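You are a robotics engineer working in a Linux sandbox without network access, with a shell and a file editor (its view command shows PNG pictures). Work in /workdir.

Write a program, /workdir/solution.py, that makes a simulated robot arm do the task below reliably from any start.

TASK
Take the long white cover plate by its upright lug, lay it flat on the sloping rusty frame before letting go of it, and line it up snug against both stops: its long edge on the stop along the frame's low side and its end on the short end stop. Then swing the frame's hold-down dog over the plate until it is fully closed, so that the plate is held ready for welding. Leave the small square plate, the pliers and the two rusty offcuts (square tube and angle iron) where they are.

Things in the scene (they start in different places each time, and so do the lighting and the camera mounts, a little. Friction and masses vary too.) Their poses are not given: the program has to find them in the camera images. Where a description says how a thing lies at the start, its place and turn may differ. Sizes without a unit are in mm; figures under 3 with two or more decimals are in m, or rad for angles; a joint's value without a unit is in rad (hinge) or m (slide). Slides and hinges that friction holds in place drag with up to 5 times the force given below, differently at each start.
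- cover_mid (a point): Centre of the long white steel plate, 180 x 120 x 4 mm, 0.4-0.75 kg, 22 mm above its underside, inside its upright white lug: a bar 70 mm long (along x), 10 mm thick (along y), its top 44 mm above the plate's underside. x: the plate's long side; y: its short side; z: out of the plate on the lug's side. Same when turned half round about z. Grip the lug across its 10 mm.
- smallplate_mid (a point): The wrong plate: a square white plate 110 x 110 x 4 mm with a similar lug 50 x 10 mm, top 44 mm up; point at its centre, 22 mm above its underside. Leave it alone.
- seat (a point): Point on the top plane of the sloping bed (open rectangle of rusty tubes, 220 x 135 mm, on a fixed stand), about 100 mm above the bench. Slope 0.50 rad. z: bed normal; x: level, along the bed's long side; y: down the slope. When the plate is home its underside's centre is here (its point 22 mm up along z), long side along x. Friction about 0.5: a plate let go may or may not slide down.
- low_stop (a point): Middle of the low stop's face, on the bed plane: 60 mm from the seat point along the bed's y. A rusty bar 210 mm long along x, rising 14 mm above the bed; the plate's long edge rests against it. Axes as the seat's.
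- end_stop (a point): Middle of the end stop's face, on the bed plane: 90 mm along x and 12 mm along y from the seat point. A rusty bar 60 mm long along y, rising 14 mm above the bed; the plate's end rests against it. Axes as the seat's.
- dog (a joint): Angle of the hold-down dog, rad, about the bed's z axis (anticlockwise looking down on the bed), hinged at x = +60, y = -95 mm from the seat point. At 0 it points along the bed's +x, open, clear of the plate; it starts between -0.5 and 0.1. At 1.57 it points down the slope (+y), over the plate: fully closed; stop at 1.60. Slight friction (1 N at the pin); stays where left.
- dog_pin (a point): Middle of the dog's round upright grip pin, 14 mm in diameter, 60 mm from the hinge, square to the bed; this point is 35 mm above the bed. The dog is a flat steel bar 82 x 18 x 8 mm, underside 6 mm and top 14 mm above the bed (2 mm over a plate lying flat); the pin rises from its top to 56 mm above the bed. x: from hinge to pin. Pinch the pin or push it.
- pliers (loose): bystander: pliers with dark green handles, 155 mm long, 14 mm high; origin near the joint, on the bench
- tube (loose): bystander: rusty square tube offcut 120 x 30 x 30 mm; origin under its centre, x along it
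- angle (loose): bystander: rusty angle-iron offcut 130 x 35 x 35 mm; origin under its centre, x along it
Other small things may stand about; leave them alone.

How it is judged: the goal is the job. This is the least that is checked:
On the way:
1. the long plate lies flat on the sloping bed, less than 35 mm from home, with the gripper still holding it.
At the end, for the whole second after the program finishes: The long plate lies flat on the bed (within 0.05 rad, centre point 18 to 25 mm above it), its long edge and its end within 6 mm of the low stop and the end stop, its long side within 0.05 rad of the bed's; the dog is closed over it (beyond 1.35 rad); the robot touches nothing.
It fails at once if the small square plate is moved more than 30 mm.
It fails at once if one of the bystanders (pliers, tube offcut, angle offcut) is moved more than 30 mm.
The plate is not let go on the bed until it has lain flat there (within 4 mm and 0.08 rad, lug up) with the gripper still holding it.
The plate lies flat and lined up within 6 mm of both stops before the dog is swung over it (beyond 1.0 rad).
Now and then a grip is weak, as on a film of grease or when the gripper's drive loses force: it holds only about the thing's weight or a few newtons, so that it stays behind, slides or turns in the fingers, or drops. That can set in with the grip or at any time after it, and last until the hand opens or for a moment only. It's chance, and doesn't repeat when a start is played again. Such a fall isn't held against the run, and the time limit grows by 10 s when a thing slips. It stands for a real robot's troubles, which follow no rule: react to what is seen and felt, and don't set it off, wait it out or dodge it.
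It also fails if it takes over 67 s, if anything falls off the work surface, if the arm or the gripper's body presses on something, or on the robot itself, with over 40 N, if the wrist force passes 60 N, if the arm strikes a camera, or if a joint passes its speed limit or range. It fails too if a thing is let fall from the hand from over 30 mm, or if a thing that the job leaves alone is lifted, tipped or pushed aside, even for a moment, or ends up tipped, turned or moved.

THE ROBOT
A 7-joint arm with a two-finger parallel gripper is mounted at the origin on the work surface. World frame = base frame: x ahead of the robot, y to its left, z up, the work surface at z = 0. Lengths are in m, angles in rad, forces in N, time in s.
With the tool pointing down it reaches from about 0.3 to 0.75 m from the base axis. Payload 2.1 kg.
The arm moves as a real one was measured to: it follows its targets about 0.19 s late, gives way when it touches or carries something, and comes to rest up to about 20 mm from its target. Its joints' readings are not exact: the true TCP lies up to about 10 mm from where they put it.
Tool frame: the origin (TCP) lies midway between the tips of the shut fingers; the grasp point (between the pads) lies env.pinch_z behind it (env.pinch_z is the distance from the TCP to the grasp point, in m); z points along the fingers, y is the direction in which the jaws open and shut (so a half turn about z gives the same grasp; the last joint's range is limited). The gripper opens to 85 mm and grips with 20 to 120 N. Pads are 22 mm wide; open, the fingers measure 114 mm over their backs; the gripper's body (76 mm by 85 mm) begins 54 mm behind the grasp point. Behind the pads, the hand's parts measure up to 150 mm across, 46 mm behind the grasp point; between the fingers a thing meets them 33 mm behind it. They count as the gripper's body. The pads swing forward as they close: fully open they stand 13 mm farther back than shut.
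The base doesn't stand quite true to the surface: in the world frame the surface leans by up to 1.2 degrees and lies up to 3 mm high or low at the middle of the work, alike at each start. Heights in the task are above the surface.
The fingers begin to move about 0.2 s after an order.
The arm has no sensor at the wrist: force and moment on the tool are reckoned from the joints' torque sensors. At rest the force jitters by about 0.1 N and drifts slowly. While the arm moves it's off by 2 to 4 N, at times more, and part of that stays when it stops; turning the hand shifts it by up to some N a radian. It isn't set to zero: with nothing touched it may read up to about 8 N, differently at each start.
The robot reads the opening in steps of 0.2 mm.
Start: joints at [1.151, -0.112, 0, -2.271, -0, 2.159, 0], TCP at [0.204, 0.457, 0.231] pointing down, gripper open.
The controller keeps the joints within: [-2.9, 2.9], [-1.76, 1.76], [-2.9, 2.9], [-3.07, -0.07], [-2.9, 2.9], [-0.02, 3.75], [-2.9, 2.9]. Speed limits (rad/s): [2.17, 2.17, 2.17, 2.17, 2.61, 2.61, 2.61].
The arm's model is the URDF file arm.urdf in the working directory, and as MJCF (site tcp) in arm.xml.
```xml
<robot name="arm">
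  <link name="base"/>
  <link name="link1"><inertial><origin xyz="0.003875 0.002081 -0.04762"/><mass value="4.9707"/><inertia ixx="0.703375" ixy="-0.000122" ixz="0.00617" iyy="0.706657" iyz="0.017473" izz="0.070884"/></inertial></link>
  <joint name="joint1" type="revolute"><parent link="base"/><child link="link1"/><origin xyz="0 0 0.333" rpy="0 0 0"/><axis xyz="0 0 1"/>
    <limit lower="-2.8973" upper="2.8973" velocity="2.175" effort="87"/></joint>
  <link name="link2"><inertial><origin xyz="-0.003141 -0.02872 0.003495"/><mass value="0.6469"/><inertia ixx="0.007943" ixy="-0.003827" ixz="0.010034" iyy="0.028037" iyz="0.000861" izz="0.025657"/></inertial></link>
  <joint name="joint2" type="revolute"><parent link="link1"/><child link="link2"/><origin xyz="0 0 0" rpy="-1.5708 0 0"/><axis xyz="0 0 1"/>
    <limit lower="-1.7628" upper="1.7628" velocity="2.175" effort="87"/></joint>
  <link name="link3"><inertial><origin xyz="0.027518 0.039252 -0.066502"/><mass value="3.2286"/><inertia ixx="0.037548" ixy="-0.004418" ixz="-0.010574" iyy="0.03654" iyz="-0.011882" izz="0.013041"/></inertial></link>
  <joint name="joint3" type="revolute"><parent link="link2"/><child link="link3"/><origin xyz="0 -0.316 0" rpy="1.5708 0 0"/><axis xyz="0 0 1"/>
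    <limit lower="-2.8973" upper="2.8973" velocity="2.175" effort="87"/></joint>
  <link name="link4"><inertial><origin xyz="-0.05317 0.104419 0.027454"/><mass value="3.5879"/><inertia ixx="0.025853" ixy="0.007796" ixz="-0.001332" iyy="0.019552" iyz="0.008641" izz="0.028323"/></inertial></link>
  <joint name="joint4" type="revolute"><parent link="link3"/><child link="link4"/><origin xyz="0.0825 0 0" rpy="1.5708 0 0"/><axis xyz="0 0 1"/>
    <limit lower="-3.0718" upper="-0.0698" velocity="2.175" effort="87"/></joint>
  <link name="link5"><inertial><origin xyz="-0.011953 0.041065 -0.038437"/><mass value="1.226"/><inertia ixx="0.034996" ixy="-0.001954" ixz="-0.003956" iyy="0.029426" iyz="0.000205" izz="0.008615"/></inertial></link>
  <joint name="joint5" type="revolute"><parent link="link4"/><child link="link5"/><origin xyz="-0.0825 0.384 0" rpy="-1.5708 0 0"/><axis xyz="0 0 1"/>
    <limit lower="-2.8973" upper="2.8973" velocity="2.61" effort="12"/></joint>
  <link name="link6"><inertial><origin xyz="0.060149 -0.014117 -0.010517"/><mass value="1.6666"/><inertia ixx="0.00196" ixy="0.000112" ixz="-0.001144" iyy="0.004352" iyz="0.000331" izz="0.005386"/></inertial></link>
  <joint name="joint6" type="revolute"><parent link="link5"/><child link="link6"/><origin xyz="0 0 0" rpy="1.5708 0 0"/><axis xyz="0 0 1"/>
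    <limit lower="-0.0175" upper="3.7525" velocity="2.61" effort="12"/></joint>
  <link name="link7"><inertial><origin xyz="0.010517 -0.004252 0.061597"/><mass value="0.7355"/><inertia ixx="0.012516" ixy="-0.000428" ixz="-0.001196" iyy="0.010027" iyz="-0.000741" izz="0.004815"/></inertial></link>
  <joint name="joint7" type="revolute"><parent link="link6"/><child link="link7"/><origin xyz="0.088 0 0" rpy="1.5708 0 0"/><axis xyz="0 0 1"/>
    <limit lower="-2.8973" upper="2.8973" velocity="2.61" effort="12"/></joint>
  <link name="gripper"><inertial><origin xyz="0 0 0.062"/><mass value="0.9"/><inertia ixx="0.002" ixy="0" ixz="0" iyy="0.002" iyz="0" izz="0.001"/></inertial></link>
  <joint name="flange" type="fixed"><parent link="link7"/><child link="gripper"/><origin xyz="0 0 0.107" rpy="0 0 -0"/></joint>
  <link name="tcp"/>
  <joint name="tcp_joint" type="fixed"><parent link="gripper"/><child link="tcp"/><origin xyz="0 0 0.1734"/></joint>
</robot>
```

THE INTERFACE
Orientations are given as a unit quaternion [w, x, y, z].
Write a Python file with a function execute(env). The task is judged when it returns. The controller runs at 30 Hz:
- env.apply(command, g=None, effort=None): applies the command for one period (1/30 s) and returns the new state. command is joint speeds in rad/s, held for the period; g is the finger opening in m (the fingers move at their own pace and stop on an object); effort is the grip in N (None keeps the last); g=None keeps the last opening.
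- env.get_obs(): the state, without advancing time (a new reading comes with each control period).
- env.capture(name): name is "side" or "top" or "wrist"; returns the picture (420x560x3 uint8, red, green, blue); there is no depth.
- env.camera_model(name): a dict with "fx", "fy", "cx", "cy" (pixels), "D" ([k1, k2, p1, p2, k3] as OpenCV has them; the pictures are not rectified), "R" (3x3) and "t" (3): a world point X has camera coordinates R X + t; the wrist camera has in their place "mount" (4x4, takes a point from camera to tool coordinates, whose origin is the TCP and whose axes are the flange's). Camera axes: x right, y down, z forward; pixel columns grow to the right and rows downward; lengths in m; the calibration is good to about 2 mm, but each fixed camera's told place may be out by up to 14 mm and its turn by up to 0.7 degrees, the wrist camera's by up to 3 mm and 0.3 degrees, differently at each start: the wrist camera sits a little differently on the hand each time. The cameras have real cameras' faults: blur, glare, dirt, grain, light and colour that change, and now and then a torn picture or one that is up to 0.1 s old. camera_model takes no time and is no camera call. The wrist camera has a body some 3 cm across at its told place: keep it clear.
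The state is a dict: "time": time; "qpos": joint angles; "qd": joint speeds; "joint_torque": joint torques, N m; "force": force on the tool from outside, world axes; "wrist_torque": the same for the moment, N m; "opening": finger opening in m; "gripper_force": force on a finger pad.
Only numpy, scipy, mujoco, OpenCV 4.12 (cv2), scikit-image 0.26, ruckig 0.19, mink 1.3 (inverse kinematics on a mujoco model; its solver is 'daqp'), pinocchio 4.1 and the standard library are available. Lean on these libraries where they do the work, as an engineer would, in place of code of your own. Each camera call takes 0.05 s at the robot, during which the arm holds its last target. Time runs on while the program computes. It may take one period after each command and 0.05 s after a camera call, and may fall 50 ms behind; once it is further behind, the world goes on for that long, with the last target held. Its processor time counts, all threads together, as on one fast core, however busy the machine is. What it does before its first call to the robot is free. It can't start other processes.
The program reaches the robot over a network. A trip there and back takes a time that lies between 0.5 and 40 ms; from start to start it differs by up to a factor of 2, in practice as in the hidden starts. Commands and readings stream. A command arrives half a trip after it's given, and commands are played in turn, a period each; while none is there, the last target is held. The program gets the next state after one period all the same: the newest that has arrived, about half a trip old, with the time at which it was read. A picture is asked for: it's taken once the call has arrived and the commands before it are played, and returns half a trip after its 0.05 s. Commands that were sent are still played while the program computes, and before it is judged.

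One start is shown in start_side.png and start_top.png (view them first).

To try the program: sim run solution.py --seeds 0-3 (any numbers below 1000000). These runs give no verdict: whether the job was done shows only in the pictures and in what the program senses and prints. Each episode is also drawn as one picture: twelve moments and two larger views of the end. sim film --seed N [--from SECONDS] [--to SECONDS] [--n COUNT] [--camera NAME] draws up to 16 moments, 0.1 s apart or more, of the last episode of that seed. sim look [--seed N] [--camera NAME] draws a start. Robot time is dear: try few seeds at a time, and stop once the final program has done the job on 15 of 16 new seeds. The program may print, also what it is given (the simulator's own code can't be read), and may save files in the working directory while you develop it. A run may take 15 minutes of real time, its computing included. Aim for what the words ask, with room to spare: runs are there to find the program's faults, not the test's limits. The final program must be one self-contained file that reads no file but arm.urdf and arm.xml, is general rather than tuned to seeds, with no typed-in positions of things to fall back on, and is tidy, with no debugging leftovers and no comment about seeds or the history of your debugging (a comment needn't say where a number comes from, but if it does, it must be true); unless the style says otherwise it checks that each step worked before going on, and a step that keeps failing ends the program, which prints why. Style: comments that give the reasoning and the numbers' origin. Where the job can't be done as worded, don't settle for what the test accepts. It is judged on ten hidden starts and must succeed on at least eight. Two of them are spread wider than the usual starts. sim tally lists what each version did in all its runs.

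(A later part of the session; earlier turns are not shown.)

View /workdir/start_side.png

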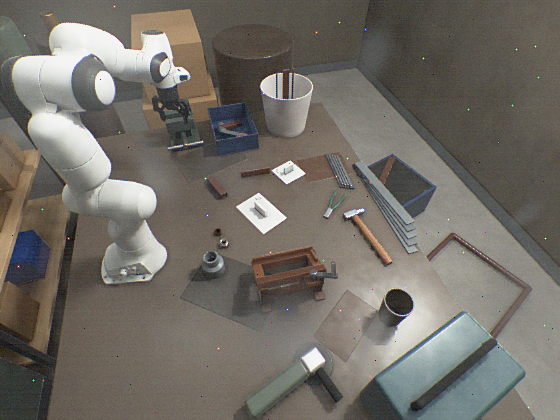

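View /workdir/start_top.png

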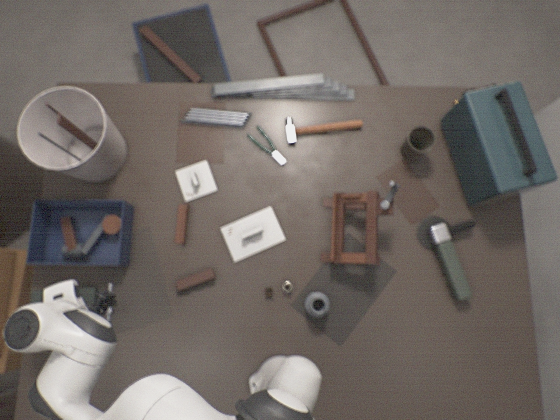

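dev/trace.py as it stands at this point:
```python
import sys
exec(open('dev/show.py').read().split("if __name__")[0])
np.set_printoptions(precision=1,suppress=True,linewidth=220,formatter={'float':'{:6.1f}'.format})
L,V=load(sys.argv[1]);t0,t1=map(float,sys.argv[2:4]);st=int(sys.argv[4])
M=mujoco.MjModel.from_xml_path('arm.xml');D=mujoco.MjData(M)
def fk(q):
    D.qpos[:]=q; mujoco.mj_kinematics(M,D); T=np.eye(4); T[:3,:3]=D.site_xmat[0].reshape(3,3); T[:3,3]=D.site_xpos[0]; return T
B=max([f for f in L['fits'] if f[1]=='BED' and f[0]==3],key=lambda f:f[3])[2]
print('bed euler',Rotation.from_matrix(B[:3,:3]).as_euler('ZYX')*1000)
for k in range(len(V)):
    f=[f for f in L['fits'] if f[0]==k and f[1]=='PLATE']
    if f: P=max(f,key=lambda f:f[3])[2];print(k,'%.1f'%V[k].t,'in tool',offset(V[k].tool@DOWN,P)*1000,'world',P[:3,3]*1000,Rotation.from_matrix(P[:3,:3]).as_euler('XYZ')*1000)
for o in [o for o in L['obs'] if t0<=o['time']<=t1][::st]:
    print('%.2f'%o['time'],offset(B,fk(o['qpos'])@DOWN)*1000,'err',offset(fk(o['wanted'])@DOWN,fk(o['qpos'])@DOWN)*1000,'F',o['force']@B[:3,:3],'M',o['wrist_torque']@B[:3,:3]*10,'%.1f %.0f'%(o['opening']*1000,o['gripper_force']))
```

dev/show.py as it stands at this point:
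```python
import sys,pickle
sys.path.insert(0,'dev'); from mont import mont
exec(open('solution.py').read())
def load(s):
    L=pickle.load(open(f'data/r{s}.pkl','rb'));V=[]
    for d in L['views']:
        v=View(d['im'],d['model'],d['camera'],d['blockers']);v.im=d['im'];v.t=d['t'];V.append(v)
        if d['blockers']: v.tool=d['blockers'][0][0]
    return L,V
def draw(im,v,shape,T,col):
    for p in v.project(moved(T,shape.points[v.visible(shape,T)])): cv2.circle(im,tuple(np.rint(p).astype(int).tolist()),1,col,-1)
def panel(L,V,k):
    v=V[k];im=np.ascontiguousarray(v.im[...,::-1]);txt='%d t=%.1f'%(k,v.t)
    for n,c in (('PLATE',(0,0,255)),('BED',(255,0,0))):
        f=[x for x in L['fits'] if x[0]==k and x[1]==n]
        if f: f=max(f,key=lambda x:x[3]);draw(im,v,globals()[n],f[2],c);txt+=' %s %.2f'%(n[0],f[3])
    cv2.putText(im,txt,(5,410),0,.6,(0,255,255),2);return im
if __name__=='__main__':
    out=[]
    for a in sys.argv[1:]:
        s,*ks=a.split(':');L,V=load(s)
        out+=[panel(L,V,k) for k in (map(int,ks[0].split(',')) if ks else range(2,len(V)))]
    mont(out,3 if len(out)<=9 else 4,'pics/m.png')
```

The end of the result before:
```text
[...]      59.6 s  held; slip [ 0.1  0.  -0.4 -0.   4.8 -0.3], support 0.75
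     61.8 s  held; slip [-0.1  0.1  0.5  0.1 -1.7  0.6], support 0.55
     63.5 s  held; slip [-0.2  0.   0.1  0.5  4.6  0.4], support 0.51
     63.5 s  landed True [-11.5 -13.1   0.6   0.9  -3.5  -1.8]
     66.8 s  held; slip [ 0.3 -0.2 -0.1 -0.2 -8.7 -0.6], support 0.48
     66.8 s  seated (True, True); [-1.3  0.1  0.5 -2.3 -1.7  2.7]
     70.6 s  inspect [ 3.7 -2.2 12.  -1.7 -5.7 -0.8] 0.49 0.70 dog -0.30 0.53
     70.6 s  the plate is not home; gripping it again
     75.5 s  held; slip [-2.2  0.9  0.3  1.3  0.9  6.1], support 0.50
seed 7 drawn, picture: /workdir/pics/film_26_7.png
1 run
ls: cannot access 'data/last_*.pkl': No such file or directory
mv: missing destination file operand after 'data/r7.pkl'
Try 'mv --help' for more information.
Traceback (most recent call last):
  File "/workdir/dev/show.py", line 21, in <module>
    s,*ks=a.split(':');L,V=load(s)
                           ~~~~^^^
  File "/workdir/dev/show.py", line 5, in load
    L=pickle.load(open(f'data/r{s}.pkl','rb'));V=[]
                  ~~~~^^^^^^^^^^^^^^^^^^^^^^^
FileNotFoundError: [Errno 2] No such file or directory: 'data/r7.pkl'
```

```bash
cd /workdir; python dev/show.py 9:2,3,4,8,10,11,12,13 11:3,11,12,13; cp pics/m.png pics/m1.png; python - <<'E'
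import sys;sys.argv=['x']
exec(open('dev/show.py').read().split("if __name__")[0])
L,V=load(9);L2,V2=load(11)
mont([np.ascontiguousarray(a[y:y+300,x:x+300]) for a,y,x in [(V[13].im[...,::-1],50,140),(panel(L,V,13),50,140),(V[12].im[...,::-1],20,150),(V2[12].im[...,::-1],20,150)]],2,'pics/m.png',3)
E
```

View /workdir/pics/m1.png

View /workdir/pics/m.png

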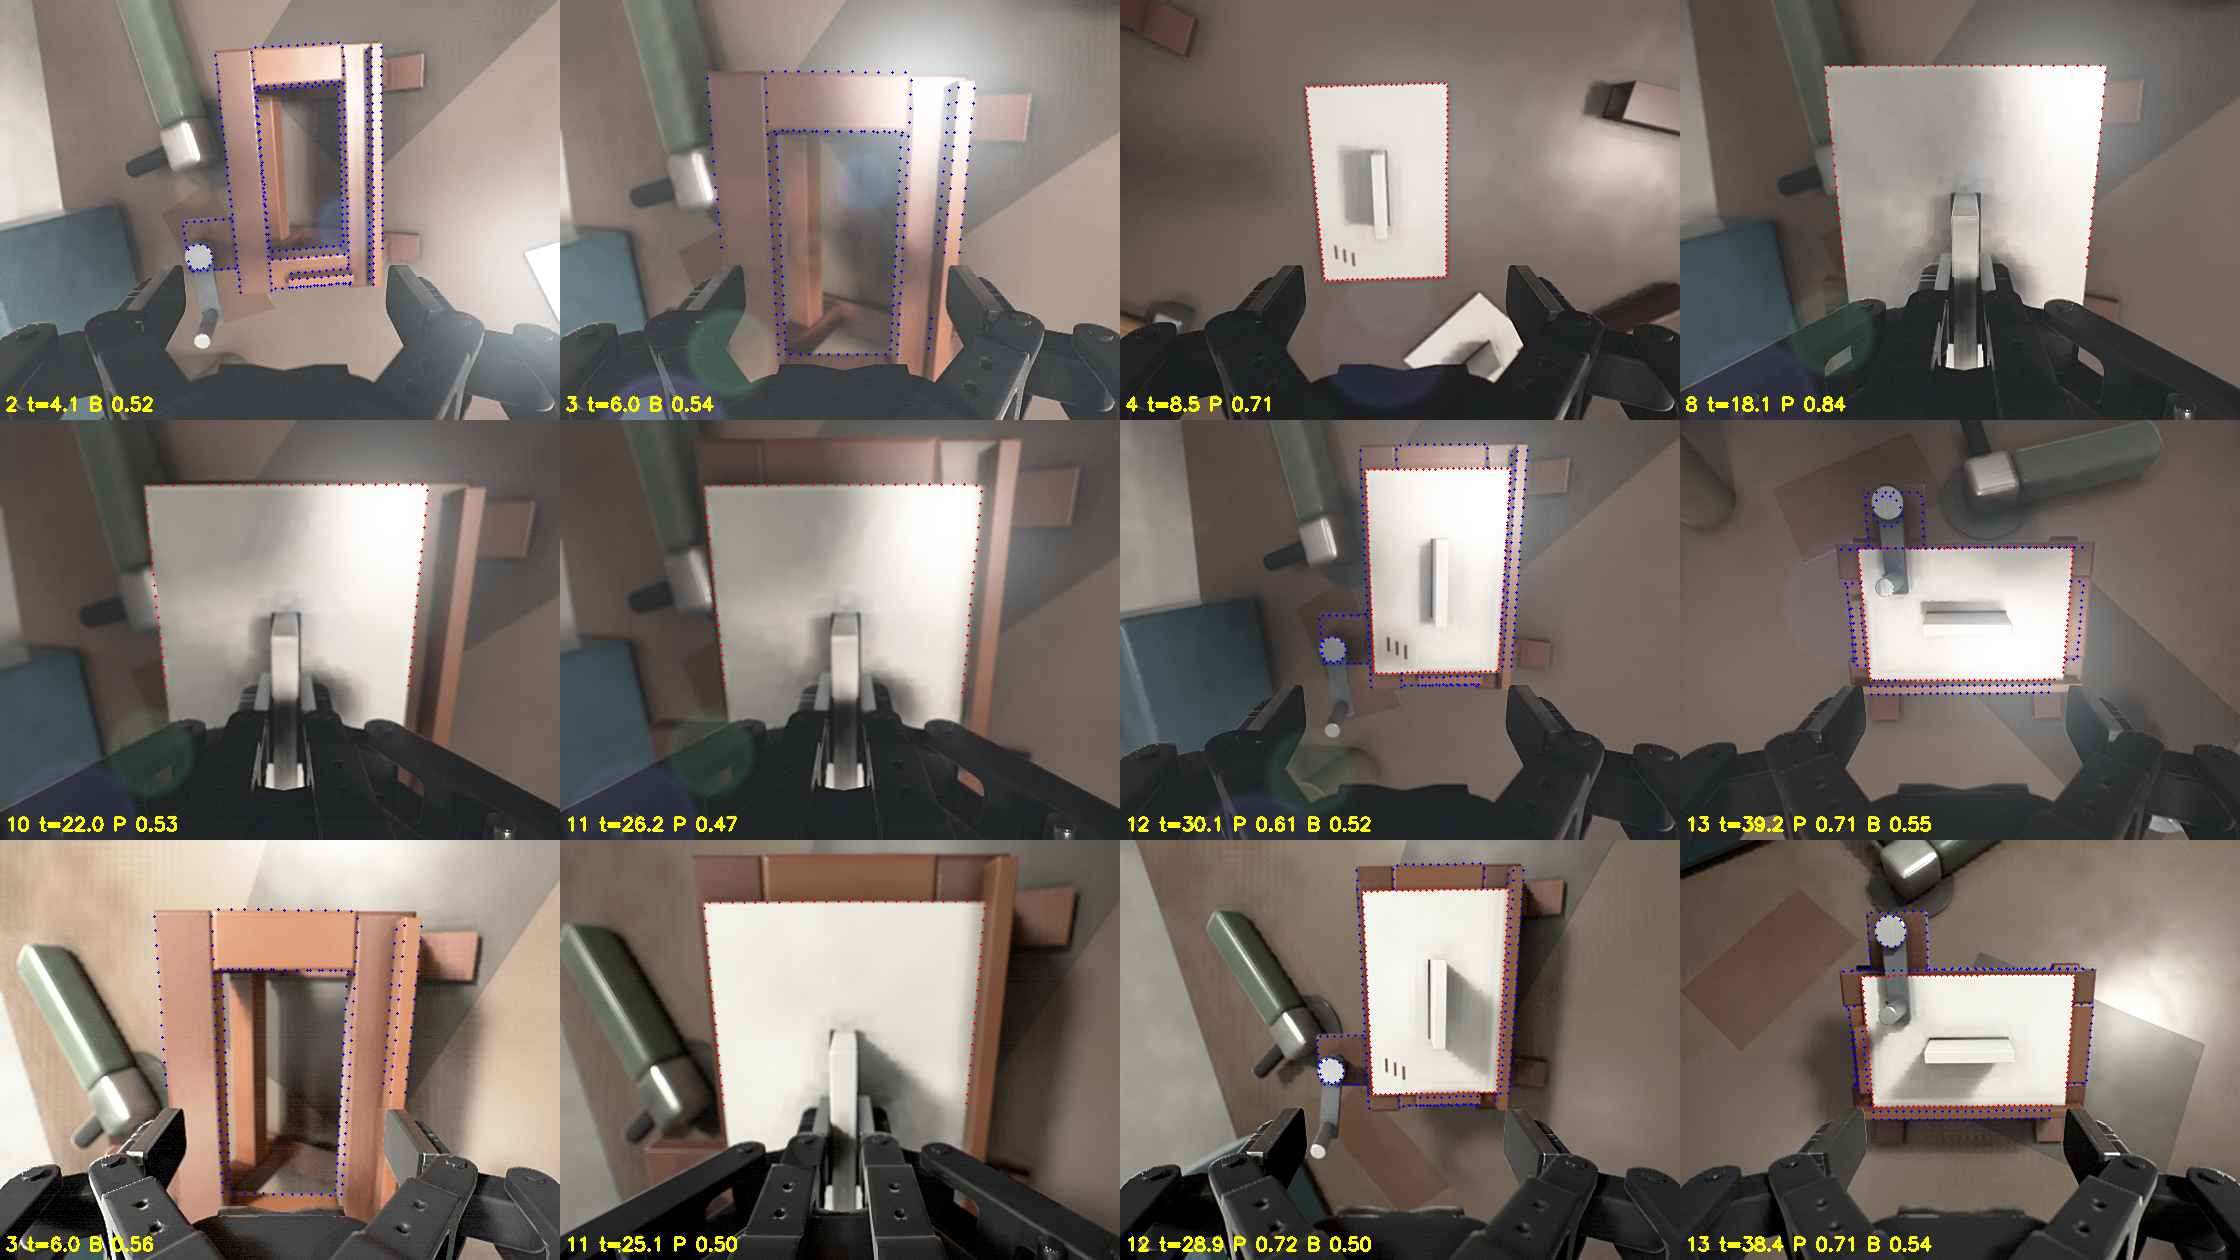

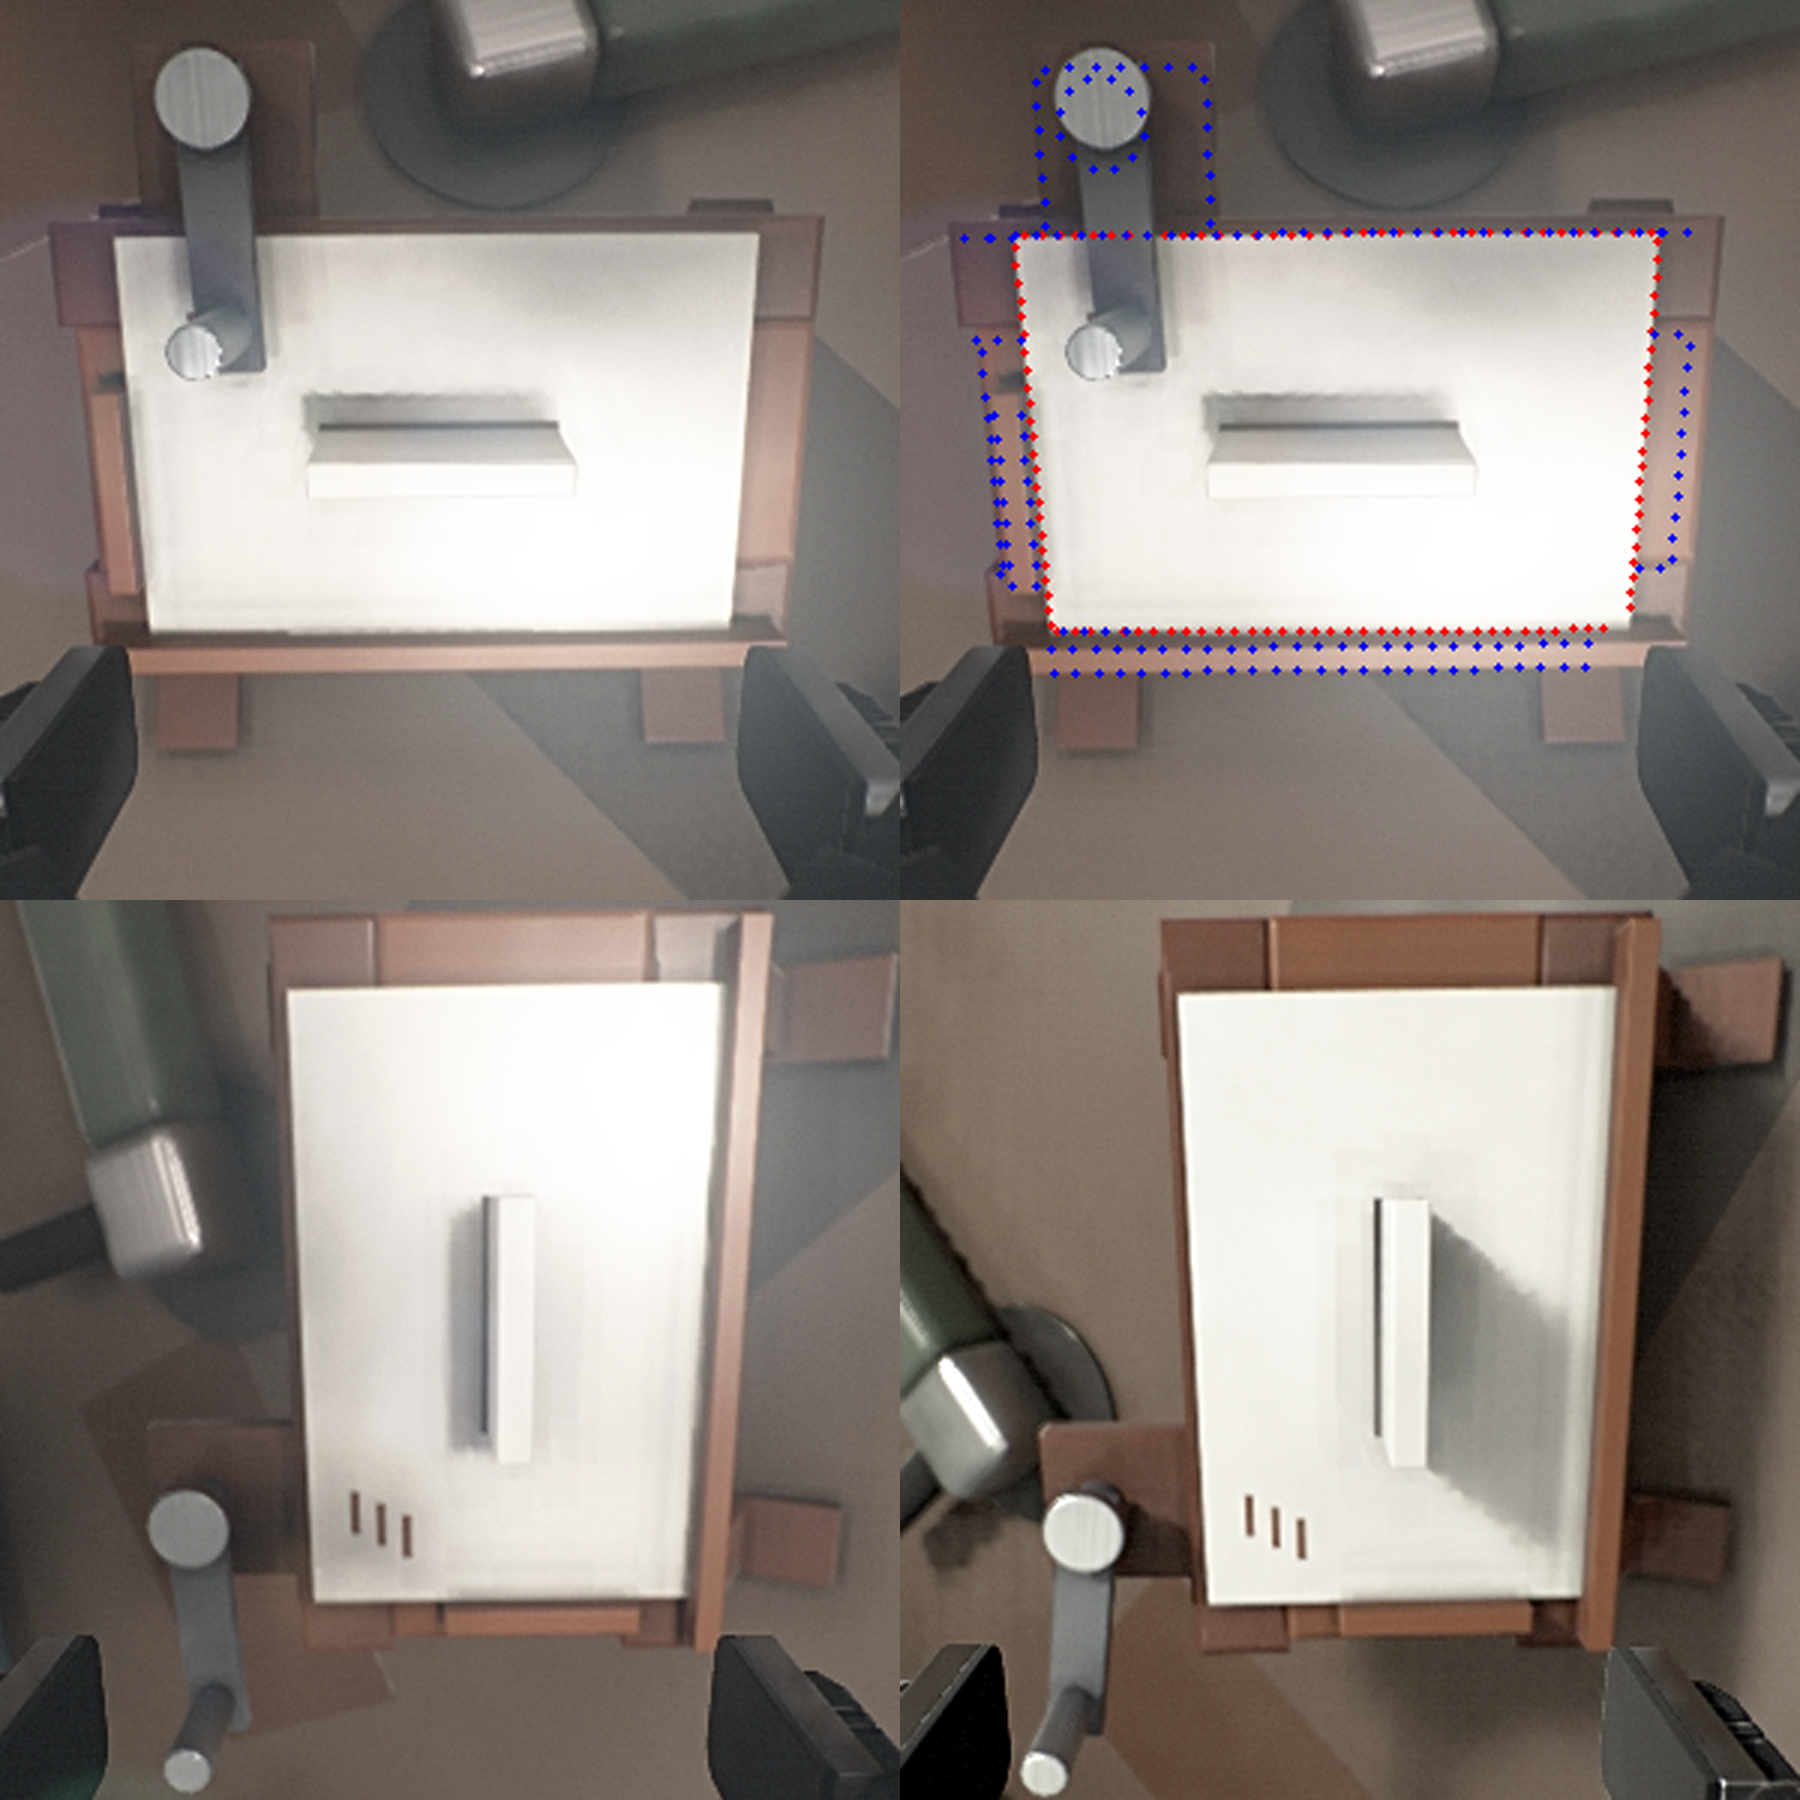

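```bash
cd /workdir; python - <<'E'
import sys;sys.argv=['x']
exec(open('dev/show.py').read().split("if __name__")[0])
np.set_printoptions(precision=2,suppress=True,linewidth=200)
for s in (9,11):
  L,V=load(s)
  for k in (5,6,8,11):
    T=max([f for f in L['fits'] if f[0]==k and f[1]=='PLATE'],key=lambda f:f[3])[2];v=V[k];seen=v.visible(PLATE,T)
    px,n,step=v.edge_profiles(PLATE,T,seen,3);near=step[:,2:5].max(1);st=near/(near+1)*near/(step.max(1)+1e-6)
    print(s,k,[(int((PLATE.side[seen]==j).sum()),round(float(st[PLATE.side[seen]==j].mean()),2)) for j in range(4) if (PLATE.side[seen]==j).any()],np.median(near))
E
```

```text
9 5 [(20, 0.53), (9, 0.48), (20, 0.49), (24, 0.51)] 0.9941497
9 6 [(19, 0.44), (19, 0.41), (24, 0.45)] 0.77407706
9 8 [(19, 0.79), (19, 0.87), (24, 0.82)] 5.234579
9 11 [(19, 0.47), (20, 0.42), (24, 0.48)] 0.85376596
11 5 [(20, 0.59), (9, 0.53), (21, 0.55), (24, 0.54)] 1.2508686
11 6 [(19, 0.48), (19, 0.41), (24, 0.46)] 0.86081076
11 8 [(19, 0.82), (19, 0.84), (24, 0.79)] 4.3007
11 11 [(19, 0.58), (19, 0.36), (24, 0.55)] 1.2424886
```

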